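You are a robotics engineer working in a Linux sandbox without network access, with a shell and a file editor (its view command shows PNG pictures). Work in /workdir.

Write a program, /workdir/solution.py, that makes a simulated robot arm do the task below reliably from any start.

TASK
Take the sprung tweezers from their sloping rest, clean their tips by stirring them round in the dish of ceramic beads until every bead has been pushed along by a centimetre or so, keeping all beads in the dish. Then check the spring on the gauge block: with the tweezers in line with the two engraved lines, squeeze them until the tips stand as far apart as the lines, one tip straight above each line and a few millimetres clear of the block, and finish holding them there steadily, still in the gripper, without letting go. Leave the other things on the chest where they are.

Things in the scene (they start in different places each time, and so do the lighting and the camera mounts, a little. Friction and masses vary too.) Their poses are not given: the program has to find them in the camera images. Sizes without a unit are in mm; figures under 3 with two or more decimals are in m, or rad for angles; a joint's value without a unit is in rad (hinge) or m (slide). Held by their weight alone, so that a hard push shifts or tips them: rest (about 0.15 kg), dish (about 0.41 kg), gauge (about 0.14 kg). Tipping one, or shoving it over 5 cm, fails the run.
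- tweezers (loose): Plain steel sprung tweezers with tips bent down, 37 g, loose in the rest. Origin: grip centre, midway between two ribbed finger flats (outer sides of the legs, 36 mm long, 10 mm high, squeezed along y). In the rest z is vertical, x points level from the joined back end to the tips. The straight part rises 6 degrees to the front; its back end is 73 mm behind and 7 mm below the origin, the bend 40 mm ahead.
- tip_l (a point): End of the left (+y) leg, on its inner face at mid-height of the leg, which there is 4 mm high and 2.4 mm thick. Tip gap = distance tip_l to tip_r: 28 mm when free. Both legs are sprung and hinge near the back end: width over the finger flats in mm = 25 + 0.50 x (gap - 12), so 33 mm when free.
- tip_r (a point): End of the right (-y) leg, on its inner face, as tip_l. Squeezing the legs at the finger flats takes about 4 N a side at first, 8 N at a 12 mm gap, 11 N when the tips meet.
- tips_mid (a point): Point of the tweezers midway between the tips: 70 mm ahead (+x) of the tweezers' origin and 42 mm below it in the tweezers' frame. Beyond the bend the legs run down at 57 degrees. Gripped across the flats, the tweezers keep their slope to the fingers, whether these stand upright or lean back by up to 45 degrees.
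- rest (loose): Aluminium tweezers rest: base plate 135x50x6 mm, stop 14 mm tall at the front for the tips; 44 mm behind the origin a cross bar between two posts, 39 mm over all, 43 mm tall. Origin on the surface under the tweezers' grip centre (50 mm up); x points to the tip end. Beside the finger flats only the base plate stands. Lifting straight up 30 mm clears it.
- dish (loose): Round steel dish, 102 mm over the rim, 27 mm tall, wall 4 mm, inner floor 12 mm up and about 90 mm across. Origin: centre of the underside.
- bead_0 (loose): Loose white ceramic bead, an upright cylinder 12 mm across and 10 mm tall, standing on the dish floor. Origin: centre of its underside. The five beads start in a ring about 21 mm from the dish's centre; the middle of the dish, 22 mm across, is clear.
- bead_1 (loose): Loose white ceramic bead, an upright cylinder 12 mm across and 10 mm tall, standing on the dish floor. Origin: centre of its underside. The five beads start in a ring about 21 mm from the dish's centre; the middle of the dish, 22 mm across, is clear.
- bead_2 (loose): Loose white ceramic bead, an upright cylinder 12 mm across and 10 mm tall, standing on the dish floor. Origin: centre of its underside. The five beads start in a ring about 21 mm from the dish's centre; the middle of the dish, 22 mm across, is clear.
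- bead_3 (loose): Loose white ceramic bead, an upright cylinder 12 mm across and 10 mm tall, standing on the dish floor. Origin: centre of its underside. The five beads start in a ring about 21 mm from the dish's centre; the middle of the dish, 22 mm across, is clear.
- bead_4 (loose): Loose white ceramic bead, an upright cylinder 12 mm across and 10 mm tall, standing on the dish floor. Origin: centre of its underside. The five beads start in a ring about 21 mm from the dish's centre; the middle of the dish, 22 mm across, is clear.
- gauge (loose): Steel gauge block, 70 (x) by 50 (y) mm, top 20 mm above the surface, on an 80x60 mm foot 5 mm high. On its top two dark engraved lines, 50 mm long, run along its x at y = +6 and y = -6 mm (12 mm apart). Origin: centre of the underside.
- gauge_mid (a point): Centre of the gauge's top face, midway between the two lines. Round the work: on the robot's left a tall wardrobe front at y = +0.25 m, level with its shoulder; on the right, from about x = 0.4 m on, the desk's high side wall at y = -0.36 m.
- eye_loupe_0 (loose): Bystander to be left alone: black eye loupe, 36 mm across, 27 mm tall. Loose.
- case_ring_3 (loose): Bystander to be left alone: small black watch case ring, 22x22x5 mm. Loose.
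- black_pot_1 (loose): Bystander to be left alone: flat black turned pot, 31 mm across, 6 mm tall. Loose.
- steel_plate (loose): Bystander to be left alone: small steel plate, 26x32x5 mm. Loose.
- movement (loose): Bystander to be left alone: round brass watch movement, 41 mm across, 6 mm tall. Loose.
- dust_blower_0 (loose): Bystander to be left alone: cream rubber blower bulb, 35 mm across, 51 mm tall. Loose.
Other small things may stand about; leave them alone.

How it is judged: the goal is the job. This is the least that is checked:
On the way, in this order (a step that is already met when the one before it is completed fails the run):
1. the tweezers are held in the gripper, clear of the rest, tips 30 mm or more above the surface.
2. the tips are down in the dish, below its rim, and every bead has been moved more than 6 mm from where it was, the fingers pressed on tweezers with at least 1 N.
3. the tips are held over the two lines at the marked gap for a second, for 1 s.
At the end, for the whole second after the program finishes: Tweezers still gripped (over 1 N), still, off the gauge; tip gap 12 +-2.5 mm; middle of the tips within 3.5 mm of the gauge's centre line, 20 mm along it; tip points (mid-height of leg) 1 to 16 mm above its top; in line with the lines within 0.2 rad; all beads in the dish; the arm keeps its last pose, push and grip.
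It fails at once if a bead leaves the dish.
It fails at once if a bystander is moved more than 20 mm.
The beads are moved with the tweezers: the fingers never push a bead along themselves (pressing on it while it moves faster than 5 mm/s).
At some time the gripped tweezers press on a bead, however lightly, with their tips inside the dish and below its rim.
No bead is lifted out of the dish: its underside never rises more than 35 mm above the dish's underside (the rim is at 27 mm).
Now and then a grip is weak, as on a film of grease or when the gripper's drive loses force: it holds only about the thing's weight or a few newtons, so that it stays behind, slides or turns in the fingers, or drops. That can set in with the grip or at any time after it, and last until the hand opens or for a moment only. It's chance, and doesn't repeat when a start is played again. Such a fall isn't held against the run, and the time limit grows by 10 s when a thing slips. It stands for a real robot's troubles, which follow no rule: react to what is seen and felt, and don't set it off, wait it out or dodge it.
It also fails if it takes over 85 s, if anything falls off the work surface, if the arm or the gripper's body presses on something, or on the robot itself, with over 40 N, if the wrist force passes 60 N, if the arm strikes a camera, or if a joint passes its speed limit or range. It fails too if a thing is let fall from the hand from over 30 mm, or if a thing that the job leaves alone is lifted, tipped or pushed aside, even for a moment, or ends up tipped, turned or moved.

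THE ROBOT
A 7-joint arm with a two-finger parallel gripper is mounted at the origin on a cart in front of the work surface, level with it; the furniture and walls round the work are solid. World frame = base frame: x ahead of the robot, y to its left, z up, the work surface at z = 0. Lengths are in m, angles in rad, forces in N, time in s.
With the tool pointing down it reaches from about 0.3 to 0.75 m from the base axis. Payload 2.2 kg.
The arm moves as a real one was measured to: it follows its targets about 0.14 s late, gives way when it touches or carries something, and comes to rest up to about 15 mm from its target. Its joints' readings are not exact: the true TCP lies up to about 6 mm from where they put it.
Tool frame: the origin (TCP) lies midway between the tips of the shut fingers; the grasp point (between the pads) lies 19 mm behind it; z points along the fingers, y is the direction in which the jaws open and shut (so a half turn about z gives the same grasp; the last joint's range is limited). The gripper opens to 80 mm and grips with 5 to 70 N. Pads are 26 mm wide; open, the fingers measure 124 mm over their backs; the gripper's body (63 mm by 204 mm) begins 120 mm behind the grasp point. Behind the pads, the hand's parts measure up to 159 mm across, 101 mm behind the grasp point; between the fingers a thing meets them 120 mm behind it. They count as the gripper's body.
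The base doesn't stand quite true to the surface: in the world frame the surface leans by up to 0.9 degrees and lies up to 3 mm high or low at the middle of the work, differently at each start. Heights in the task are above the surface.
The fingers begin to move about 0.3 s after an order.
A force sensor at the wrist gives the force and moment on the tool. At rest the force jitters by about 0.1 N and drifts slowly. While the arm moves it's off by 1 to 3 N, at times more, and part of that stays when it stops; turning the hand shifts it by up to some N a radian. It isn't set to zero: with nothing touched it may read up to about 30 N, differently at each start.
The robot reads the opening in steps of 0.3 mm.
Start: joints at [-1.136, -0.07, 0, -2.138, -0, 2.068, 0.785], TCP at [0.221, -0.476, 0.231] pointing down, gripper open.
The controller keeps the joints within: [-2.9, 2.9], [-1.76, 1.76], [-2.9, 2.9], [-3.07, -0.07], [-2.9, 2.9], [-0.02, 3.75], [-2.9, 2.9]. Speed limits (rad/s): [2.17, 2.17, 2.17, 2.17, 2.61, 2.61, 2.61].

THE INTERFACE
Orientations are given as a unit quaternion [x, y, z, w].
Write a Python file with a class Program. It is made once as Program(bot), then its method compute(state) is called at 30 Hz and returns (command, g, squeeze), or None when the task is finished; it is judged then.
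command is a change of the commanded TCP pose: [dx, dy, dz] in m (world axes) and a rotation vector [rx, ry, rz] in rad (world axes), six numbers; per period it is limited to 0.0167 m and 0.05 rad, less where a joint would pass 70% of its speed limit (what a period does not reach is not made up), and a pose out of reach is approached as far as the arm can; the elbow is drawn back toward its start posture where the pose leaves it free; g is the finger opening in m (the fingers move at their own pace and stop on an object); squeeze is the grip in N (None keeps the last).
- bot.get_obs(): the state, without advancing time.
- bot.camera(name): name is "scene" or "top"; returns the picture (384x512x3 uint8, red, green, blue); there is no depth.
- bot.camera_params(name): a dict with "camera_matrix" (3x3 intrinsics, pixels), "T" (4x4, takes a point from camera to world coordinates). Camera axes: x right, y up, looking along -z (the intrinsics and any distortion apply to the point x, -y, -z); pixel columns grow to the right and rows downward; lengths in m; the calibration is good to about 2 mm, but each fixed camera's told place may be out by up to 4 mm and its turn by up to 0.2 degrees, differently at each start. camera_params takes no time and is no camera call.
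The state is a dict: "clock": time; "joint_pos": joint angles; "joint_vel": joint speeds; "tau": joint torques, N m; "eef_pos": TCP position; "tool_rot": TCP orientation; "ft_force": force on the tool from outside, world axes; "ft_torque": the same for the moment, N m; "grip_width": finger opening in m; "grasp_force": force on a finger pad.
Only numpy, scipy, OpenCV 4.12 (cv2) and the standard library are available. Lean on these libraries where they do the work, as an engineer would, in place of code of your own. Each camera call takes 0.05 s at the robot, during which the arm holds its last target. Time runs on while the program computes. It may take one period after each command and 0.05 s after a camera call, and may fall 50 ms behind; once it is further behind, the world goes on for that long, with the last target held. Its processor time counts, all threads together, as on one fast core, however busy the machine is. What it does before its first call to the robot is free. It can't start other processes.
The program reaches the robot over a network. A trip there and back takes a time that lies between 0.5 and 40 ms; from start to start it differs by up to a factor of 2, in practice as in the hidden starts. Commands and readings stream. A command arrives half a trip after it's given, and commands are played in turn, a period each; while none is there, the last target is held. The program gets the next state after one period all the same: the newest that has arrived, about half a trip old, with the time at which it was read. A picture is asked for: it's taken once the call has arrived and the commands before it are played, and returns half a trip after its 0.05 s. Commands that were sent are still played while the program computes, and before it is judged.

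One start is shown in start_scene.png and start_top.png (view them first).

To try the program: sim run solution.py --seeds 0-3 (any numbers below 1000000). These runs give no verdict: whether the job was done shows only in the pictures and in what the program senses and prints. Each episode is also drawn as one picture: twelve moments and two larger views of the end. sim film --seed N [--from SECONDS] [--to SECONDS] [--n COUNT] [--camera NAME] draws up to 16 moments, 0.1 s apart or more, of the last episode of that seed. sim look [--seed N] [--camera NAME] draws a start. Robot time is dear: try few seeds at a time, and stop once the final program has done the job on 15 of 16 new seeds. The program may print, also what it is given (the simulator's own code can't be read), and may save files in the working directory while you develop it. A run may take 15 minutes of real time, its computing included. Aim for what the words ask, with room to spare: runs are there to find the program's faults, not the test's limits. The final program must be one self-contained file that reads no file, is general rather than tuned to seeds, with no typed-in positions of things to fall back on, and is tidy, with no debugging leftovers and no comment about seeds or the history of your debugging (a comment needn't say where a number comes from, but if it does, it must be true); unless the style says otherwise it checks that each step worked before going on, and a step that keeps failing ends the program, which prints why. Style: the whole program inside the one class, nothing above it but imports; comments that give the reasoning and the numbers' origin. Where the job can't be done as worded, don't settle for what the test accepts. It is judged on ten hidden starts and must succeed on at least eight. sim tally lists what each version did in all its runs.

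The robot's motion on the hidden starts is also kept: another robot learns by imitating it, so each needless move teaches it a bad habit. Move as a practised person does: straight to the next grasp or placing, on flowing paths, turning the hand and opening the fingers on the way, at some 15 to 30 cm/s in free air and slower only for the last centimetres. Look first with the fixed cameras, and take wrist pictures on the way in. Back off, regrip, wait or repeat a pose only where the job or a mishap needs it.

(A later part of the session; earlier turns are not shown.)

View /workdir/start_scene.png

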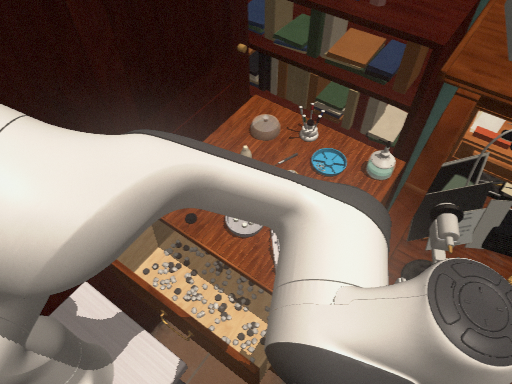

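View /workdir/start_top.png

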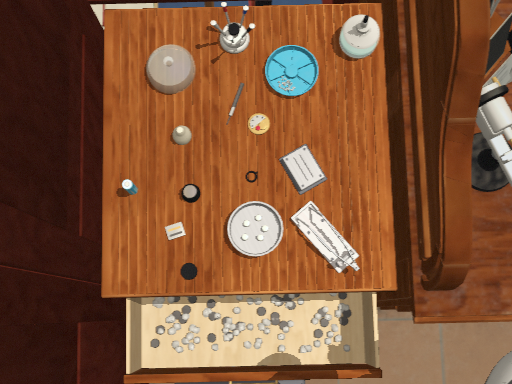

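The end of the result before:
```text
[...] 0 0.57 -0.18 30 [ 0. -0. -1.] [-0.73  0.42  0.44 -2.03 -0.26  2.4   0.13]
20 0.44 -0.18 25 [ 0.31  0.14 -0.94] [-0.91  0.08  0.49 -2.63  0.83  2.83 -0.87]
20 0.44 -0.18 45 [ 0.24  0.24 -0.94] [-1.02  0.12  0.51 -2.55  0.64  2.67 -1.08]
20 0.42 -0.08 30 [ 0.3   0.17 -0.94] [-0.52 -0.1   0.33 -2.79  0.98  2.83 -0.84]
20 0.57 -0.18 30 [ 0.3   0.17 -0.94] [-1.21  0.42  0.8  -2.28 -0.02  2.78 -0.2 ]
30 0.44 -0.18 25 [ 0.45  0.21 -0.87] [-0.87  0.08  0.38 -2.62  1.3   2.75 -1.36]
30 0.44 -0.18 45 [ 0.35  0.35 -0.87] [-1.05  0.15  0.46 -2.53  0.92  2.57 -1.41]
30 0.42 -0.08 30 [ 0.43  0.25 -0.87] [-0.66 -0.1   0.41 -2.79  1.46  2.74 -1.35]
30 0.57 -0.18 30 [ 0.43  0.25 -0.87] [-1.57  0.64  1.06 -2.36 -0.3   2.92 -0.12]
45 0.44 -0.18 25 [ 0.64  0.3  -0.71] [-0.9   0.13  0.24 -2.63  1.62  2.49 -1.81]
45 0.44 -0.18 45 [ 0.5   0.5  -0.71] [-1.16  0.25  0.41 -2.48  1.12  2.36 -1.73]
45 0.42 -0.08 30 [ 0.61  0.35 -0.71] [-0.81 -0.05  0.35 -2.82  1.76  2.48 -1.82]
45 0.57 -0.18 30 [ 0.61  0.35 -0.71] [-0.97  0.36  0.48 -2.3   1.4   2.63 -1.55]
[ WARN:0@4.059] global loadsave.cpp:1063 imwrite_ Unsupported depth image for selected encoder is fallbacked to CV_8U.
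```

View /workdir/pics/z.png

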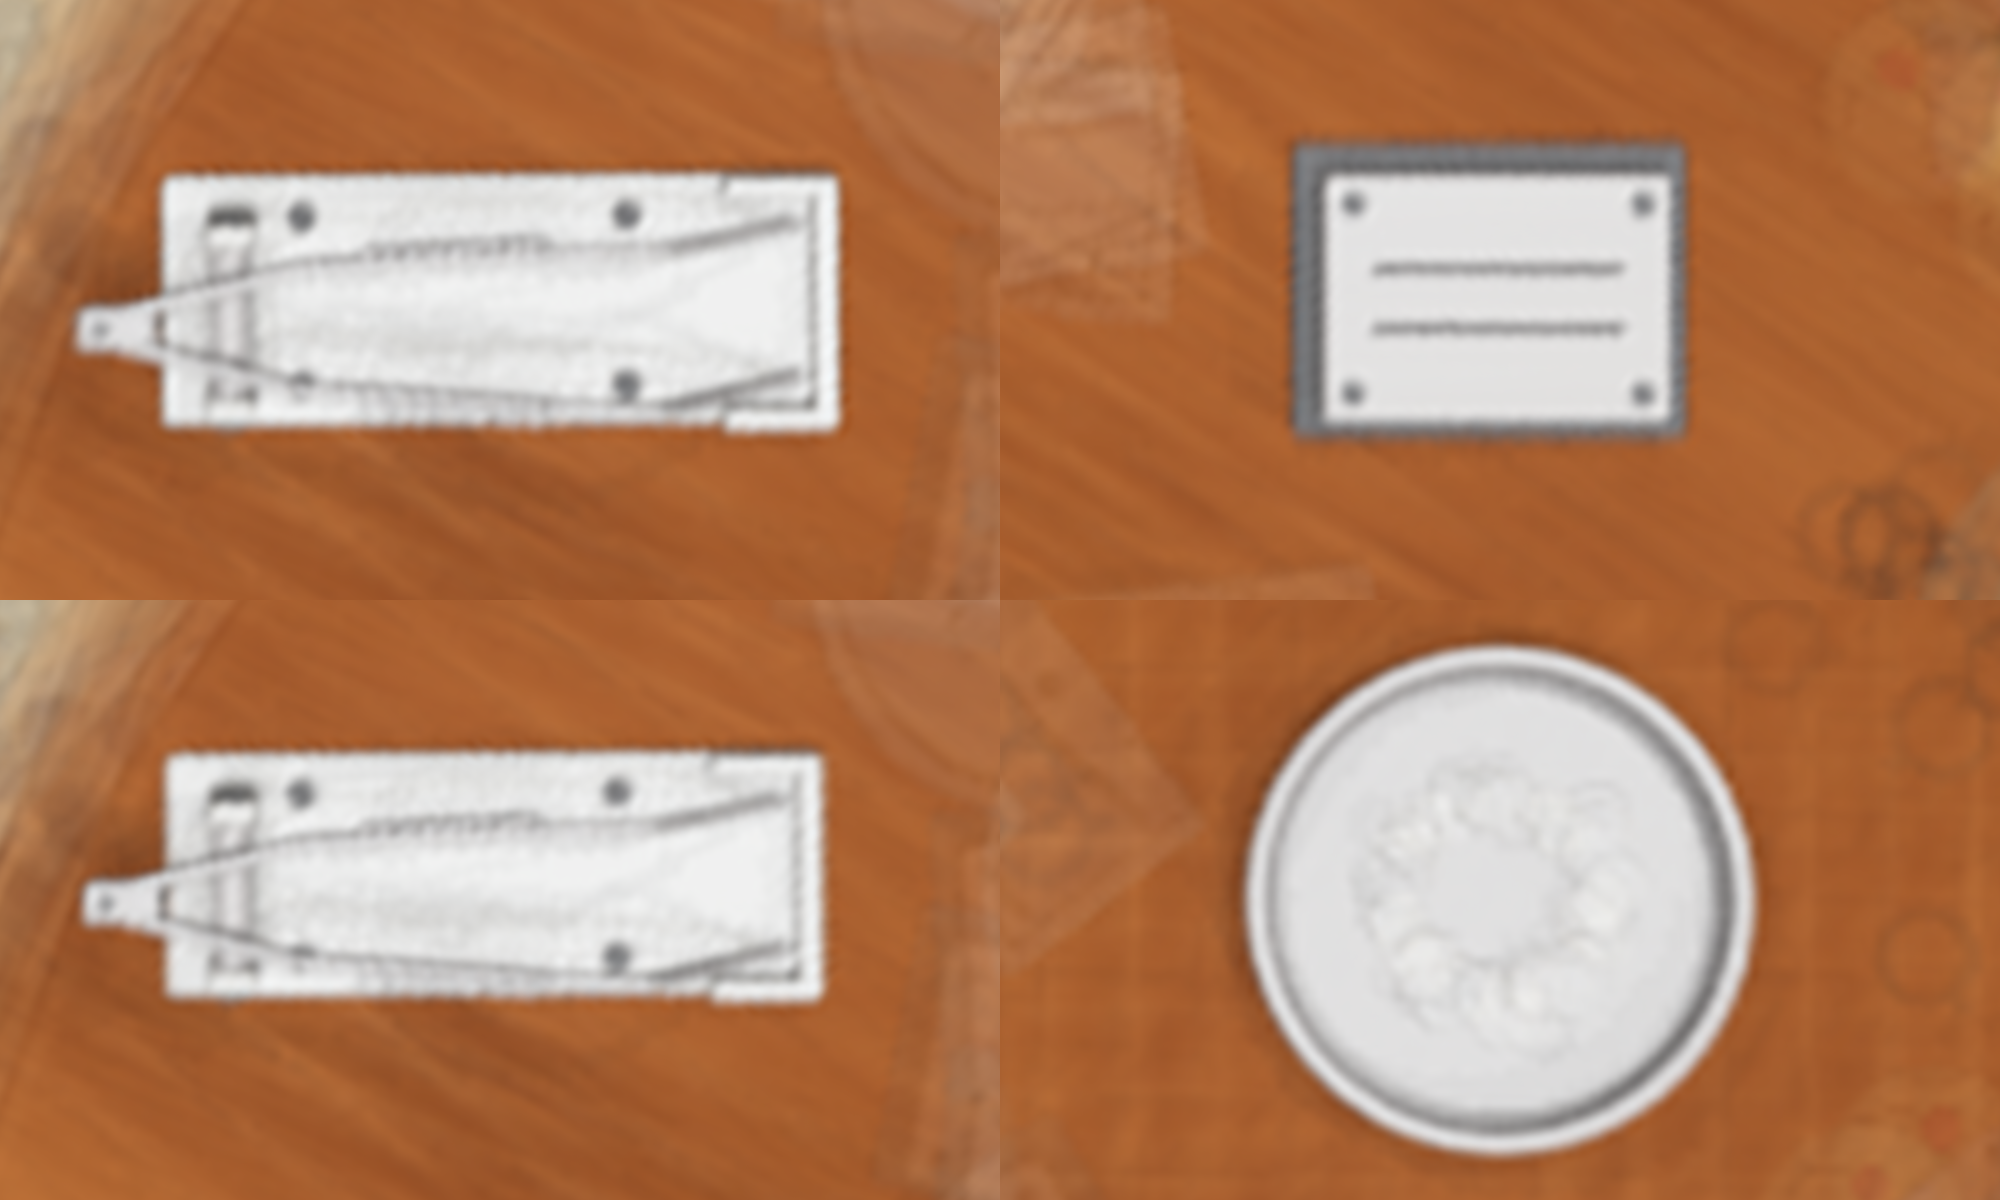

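```bash
cd /workdir; mkdir -p log; (sed '/^if __name__/,$d' dev/vis.py; cat <<'E'
import pickle,os
from scipy.spatial.transform import Rotation as Ro
class Program:
    def __init__(s,bot):
        s.bot=bot;s.gen=s.run();s.log=[];s.pics=[];s.g=.08;s.sq=20;s.I=np.zeros(3);s.hist=[]
    def compute(s,st):
        s.st=st
        if not s.hist:
            s.p=st['eef_pos'].copy();s.R=Ro.from_quat(st['tool_rot']);s.cp=s.p.copy();s.cR=s.R
        try: next(s.gen)
        except StopIteration:
            pickle.dump((s.log,s.pics,s.obj),open('/workdir/log/e%02d.pkl'%len(os.listdir('/workdir/log')),'wb'));return None
        s.hist.append(s.p.copy())
        e=s.hist[max(-6,-len(s.hist))]-st['eef_pos']
        s.I+=s.ki*e/30
        c=s.p+s.I
        d=np.r_[c-s.cp,(s.R*s.cR.inv()).as_rotvec()];s.cp=c;s.cR=s.R
        s.log.append(dict(st,ref=s.p.copy(),cmd=c,Rref=s.R.as_quat(),g=s.g,sq=s.sq))
        return d,s.g,s.sq
    def snap(s,n):
        s.pics.append(dict(name=n,st=s.st,top=s.bot.camera('top'),scene=s.bot.camera('scene'),top_p=s.bot.camera_params('top'),scene_p=s.bot.camera_params('scene')))
    def move(s,p,R,T,via=None):
        p0,R0=s.p.copy(),s.R;rv=(R*R0.inv()).as_rotvec();n=int(T*30)
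        via=(p0+p)/2 if via is None else np.array(via)
        for i in range(1,n+1):
            u=i/n;u=u**3*(10-15*u+6*u*u)
            s.p=(1-u)**2*p0+2*u*(1-u)*via+u*u*p;s.R=Ro.from_rotvec(rv*u)*R0
            yield
    def wait(s,T):
        for i in range(int(T*30)): yield
    def run(s):
        s.ki=0
        s.snap('start');b,_=find(s.pics[0]['top'],s.pics[0]['top_p'])
        s.obj=o={k:v[0][0] for k,v in b.items()}
        RR=lambda y,l:Ro.from_euler('ZYX',[y,-np.radians(l),np.pi])
        y=o['rest'][2];G=np.r_[o['rest'][:2],.05]+Rz(y)@[-.01,0,0]
        lean=25;R=RR(y,lean);tcp=G+R.apply([0,0,.014])
        s.g=.06
        yield from s.move(tcp+[0,0,.06],R,2.5,[.25,-.22,.23])
        yield from s.wait(1);s.ki=2
        yield from s.wait(1.5);s.snap('pre')
        yield from s.move(tcp+[0,0,.06],RR(y,0),1);yield from s.wait(1);s.snap('pre0')
        yield from s.move(tcp+[0,0,.06],RR(y,40),1.5);yield from s.wait(1);s.snap('pre40')
        yield from s.move(tcp,R,1.5);yield from s.wait(1);s.snap('at')
        s.ki=0;s.g=.025;yield from s.wait(1.5);s.snap('grip');s.ki=2
        yield from s.move(tcp+[0,0,.05],R,1);yield from s.wait(1);s.snap('up')
        s.g=0;s.sq=30;yield from s.wait(1.5);s.snap('shut')
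        def at(tip,y): return np.array(tip)-Rz(y)@[.07,0,-.042]+RR(y,lean).apply([0,0,.014])
        yield from s.move(at([*o['dish'][:2],.05],y),R,1.5);yield from s.wait(1);s.snap('dish')
        c=s.p.copy()
        for i in range(150):
            r=.025*min(1,i/60);a=i/45*2*np.pi;s.p=c+[r*np.cos(a),r*np.sin(a),0];yield
        yield from s.move(c,R,.7);yield from s.wait(1)
        f0=s.st['ft_force'][2]
        for i in range(150):
            s.p=s.p-[0,0,.0004];yield
            if s.st['ft_force'][2]-f0>3: break
        s.snap('touch')
        yield from s.move(c,R,1);s.g=.025
        y=o['gauge'][2]
        yield from s.move(at([*o['gauge'][:2],.032],y),RR(y,lean),1.5,(c+at([*o['gauge'][:2],.08],y))/2);yield from s.wait(2);s.snap('gauge')
E
) > dev/ex1.py; sim run dev/ex1.py --seeds 0-0; ls pics
cat > dev/sh.py <<'E'
import pickle,cv2,numpy as np,sys
log,pics,obj=pickle.load(open(sys.argv[1],'rb'))[:3]
for n,(a,b,c,d) in (('top',(110,330,200,420)),('scene',(90,310,170,390))):
    t=[cv2.putText(cv2.resize(p[n][a:b,c:d,::-1],None,fx=2.7,fy=2.7,interpolation=cv2.INTER_CUBIC),p['name'],(5,20),0,.7,(0,255,0),2) for p in pics[1:]]
    while len(t)%3:t.append(t[0]*0)
    cv2.imwrite(f'pics/s_{n}.png',np.vstack([np.hstack(t[i:i+3]) for i in range(0,len(t),3)]))
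E
python3 dev/sh.py log/e00.pkl
```

View /workdir/pics/s_top.png

View /workdir/pics/s_scene.png

```text
seed 0: ran (37.88 s)
  peaks (forces smoothed over 0.04 s; joint_speed as a share of its limit): {'wrist_N': 3.12, 'joint_speed': 0.7}
seed 0 drawn, picture: /workdir/pics/film_13_0.png
1 run
all_scene.png
all_top.png
film_13_0.png
look_1.png
look_2.png
m.png
z.png
```

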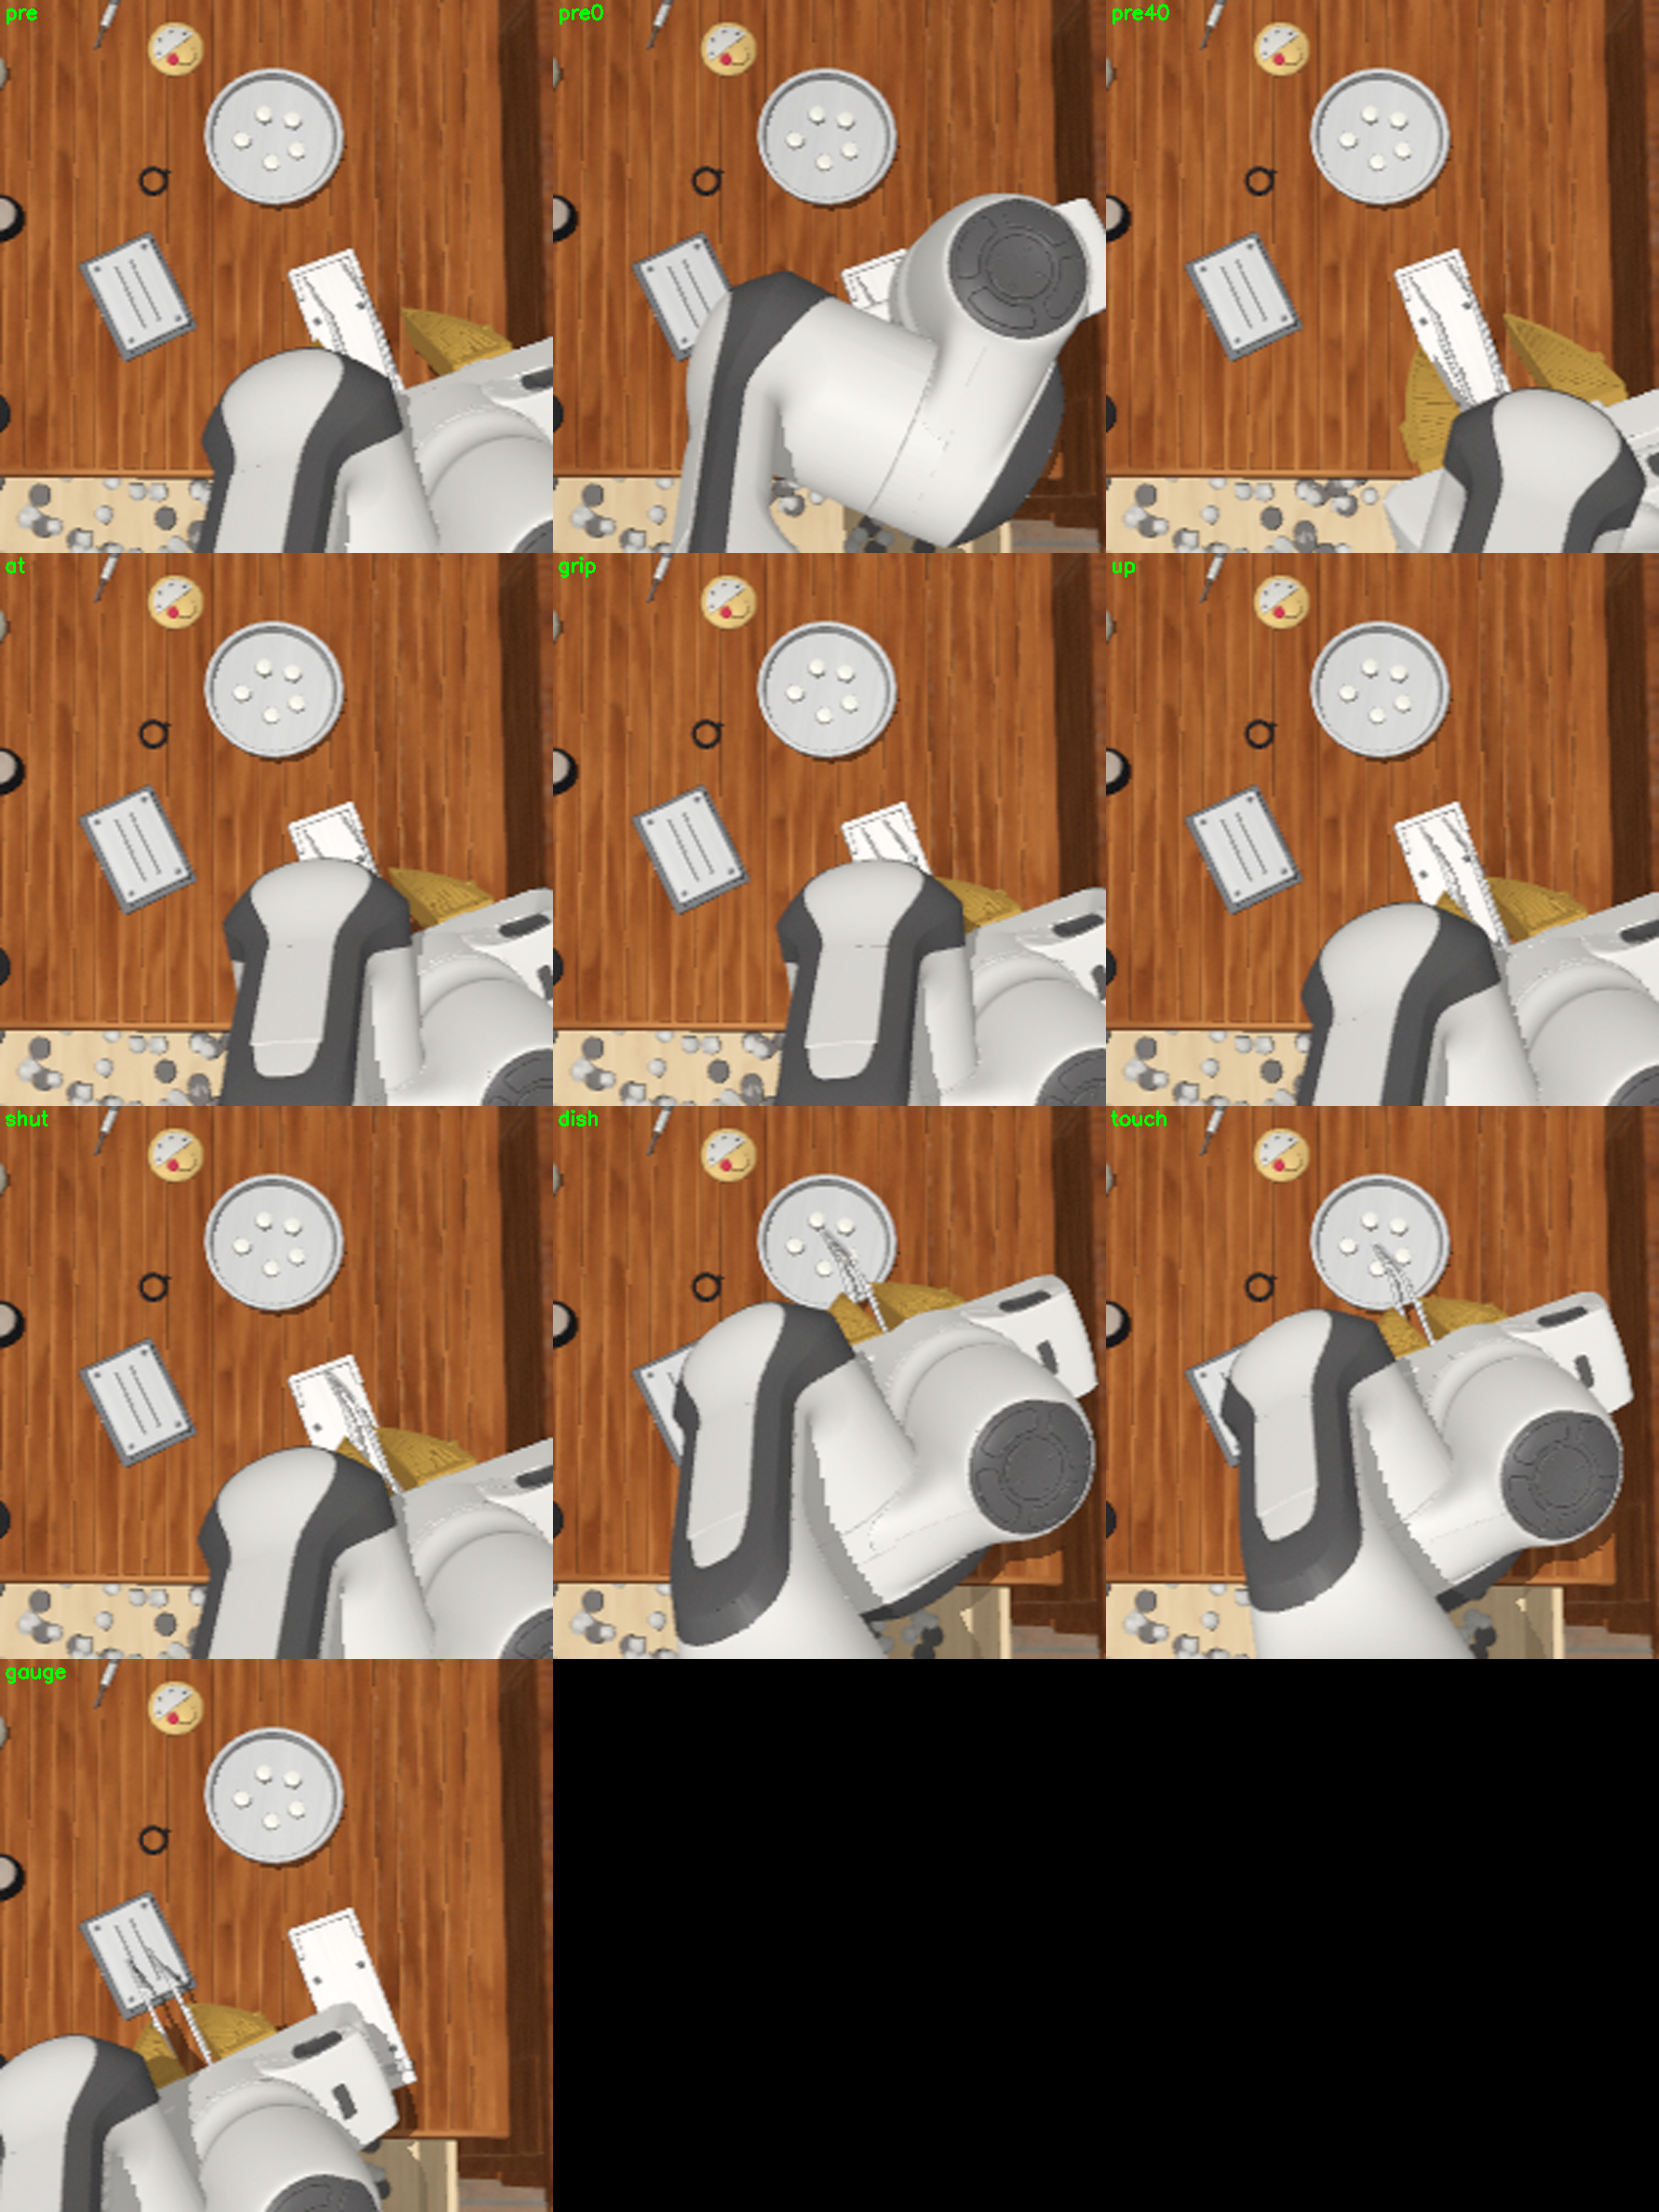

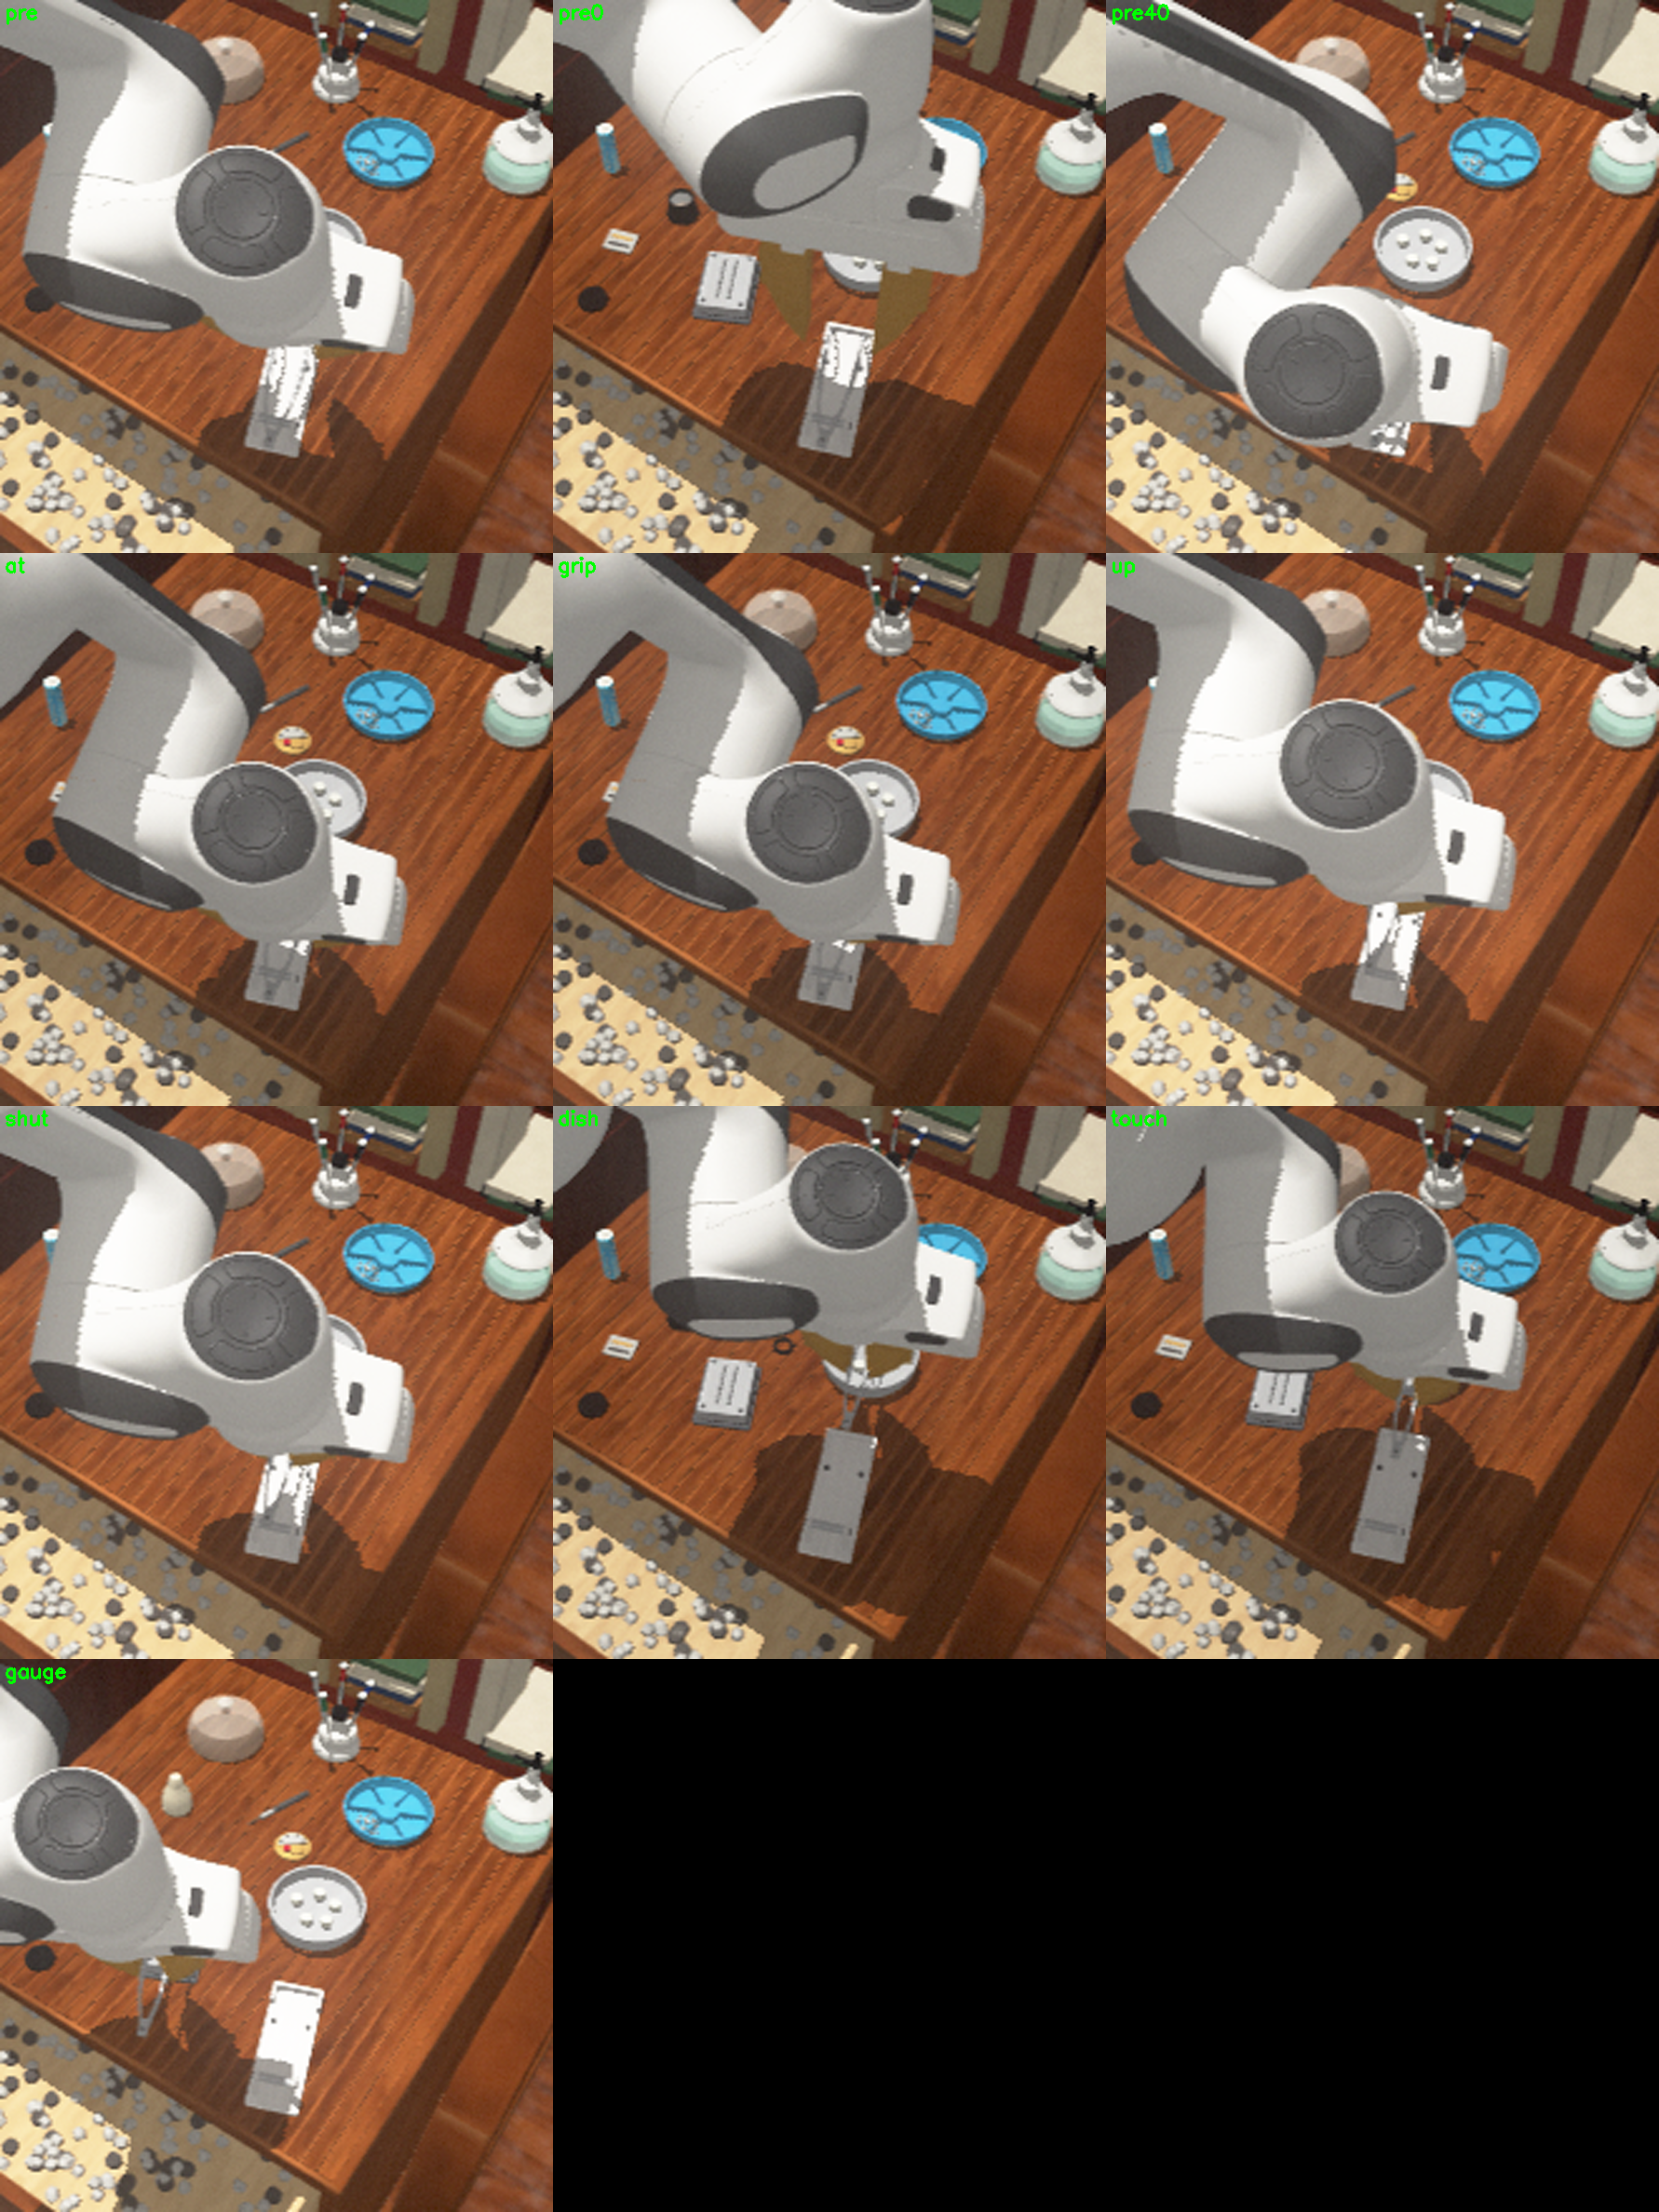

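View /workdir/pics/film_13_0.png

```bash
cd /workdir; cat > dev/plot.py <<'E'
import pickle,cv2,numpy as np,sys
from scipy.spatial.transform import Rotation as Ro
def plot(t,rows,fn,W=1800,H=220):
    im=np.full((H*len(rows),W,3),255,'u1');C=[(0,0,220),(0,150,0),(220,0,0),(0,0,0),(200,0,200),(0,180,180),(128,128,128)]
    X=60+(t-t[0])/(t[-1]-t[0])*(W-70)
    for i,(n,y,*lim) in enumerate(rows):
        y=np.asarray(y,float).reshape(len(t),-1);lo,hi=lim if lim else (y.min(),y.max()+1e-9)
        f=lambda v:i*H+H-12-(np.clip(v,lo,hi)-lo)/(hi-lo)*(H-24)
        for v in np.linspace(lo,hi,5):
            cv2.line(im,(60,int(f(v))),(W,int(f(v))),(215,)*3);cv2.putText(im,'%.3g'%v,(2,int(f(v))+4),0,.4,(0,0,0))
        for s in range(int(np.ceil(t[0])),int(t[-1])+1):
            x=int(np.interp(s,t,X));cv2.line(im,(x,i*H),(x,i*H+H),(230,)*3);cv2.putText(im,str(s),(x,i*H+H-1),0,.35,(0,0,0))
        for k in range(y.shape[1]): cv2.polylines(im,[np.stack([X,f(y[:,k])],1).astype('i')],False,C[k],1,cv2.LINE_AA)
        cv2.putText(im,n,(70,i*H+26),0,.6,(0,0,0))
    cv2.imwrite(fn,im)
if __name__=='__main__':
    log=pickle.load(open(sys.argv[1],'rb'))[0]
    A={k:np.array([l[k] for l in log]) for k in log[0]};t=A['clock']
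    rd=np.stack([np.interp(t-.16,t,A['ref'][:,k]) for k in range(3)],1)
    re=(Ro.from_quat(A['tool_rot'])*Ro.from_quat(A['Rref'][np.maximum(np.arange(len(t))-5,0)]).inv()).as_rotvec()
    plot(t,[('pos',A['eef_pos']),('err mm',(A['eef_pos']-rd)*1e3,-10,10),('cmd-ref',(A['cmd']-A['ref'])*1e3),('rot err deg',np.degrees(re),-3,3),('F',A['ft_force']-A['ft_force'][0]),('M',A['ft_torque']-A['ft_torque'][0]),('w, gf',np.c_[A['grip_width']*1e3,A['grasp_force']],0,40),('q',A['joint_pos'])],'pics/plot.png')
E
python3 dev/plot.py log/e00.pkl; python3 -c "
import pickle,numpy as np
np.set_printoptions(precision=3,suppress=True)
l,p,o=pickle.load(open('log/e00.pkl','rb'))
for x in p: print(x['name'],x['st']['clock'],x['st']['grip_width'],x['st']['grasp_force'],x['st']['eef_pos']*1e3,x['st']['joint_pos'])
print(np.diff([x['clock'] for x in l])[:12],np.diff([x['clock'] for x in l])[145:160])
"
```

View /workdir/pics/plot.png

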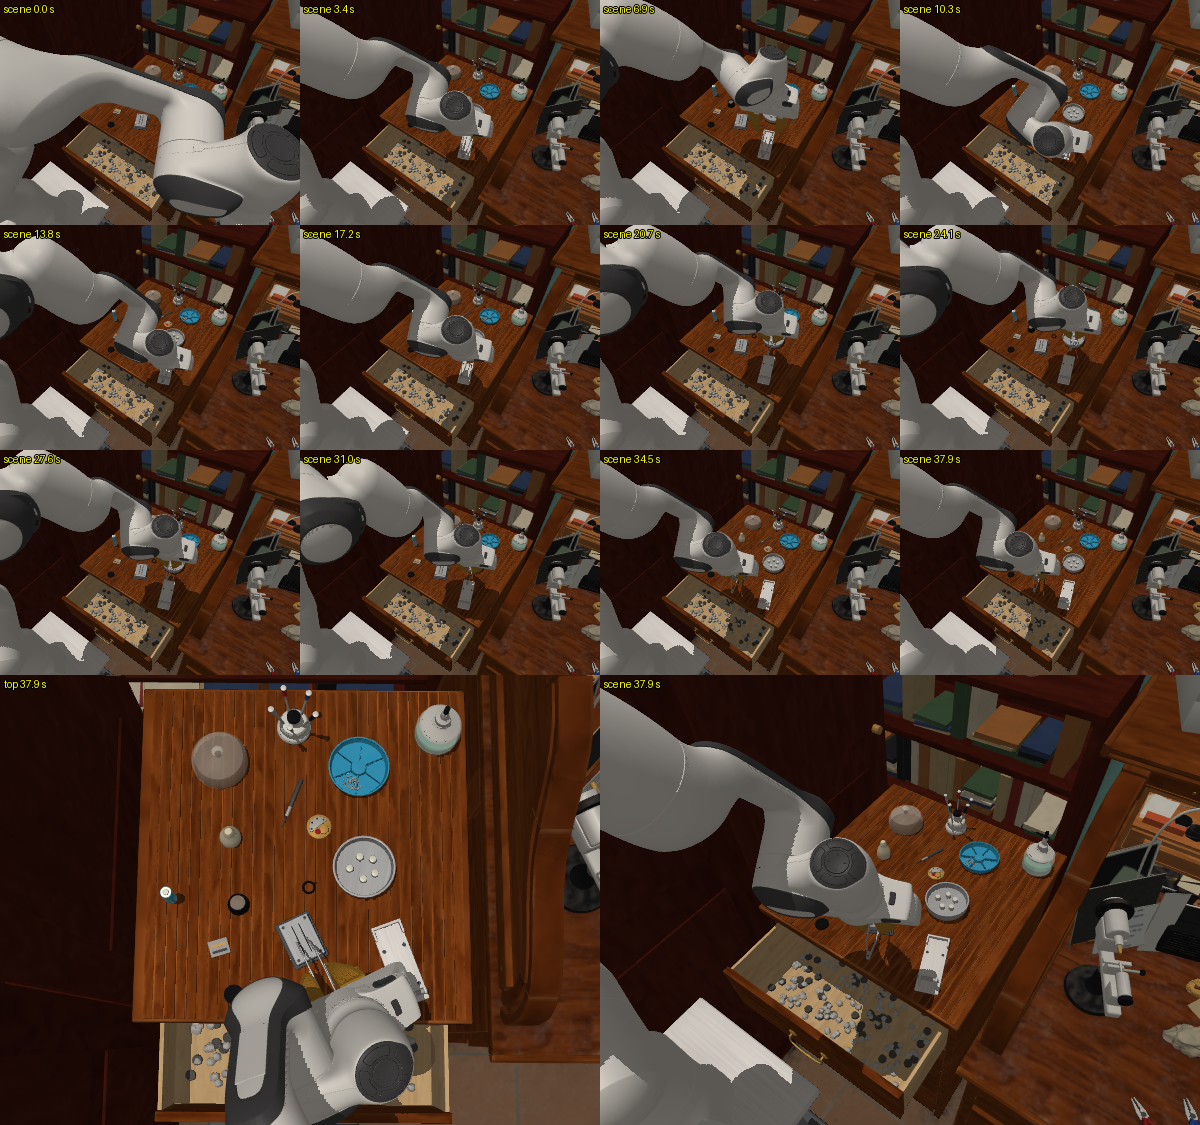

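```text
start 0.0 0.080372 0.0 [ 221.141 -476.12   231.268] [-1.136 -0.071  0.    -2.138 -0.     2.068  0.785]
pre 5.15 0.059924000000000005 0.0 [ 475.356 -196.035   97.214] [-0.373 -0.027 -0.086 -2.57   0.82   2.721 -0.749]
pre0 7.3083 0.059924000000000005 0.0 [ 478.036 -197.435   92.268] [-0.365  0.101 -0.032 -2.322  0.025  2.423  0.009]
pre40 9.9667 0.059924000000000005 0.0 [ 473.764 -192.729   99.367] [-0.399 -0.036 -0.126 -2.603  1.329  2.644 -1.278]
at 12.625 0.059924000000000005 0.0 [ 477.381 -196.308   33.416] [-0.414  0.158 -0.007 -2.515  1.036  2.807 -0.965]
grip 14.2833 0.025276000000000003 7.089727073907852 [ 477.455 -196.655   33.589] [-0.456  0.158  0.032 -2.515  1.024  2.809 -0.958]
up 16.4417 0.025276000000000003 7.084425687789917 [ 471.169 -195.147   90.291] [-0.474 -0.017  0.018 -2.575  0.803  2.729 -0.741]
shut 18.1 0.016756 29.960783180140425 [ 474.868 -195.994   87.131] [-0.472  0.001  0.018 -2.56   0.803  2.729 -0.741]
dish 20.7583 0.016756 29.960785301809665 [ 577.204 -159.165   76.03 ] [-0.387  0.216  0.079 -2.324  0.719  2.775 -0.533]
touch 31.75 0.016756 29.974455088377 [ 573.676 -160.226   34.95 ] [-0.521  0.311  0.231 -2.328  0.725  2.886 -0.557]
gauge 36.4083 0.025276000000000003 7.029891684651375 [458.853 -65.194  61.12 ] [-0.218 -0.054  0.083 -2.721  1.03   2.872 -0.775]
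[0.183 0.033 0.033 0.033 0.033 0.033 0.033 0.033 0.033 0.033 0.033 0.033] [0.033 0.033 0.033 0.033 0.033 0.192 0.033 0.033 0.033 0.033 0.033 0.033
 0.033 0.033 0.033]
```

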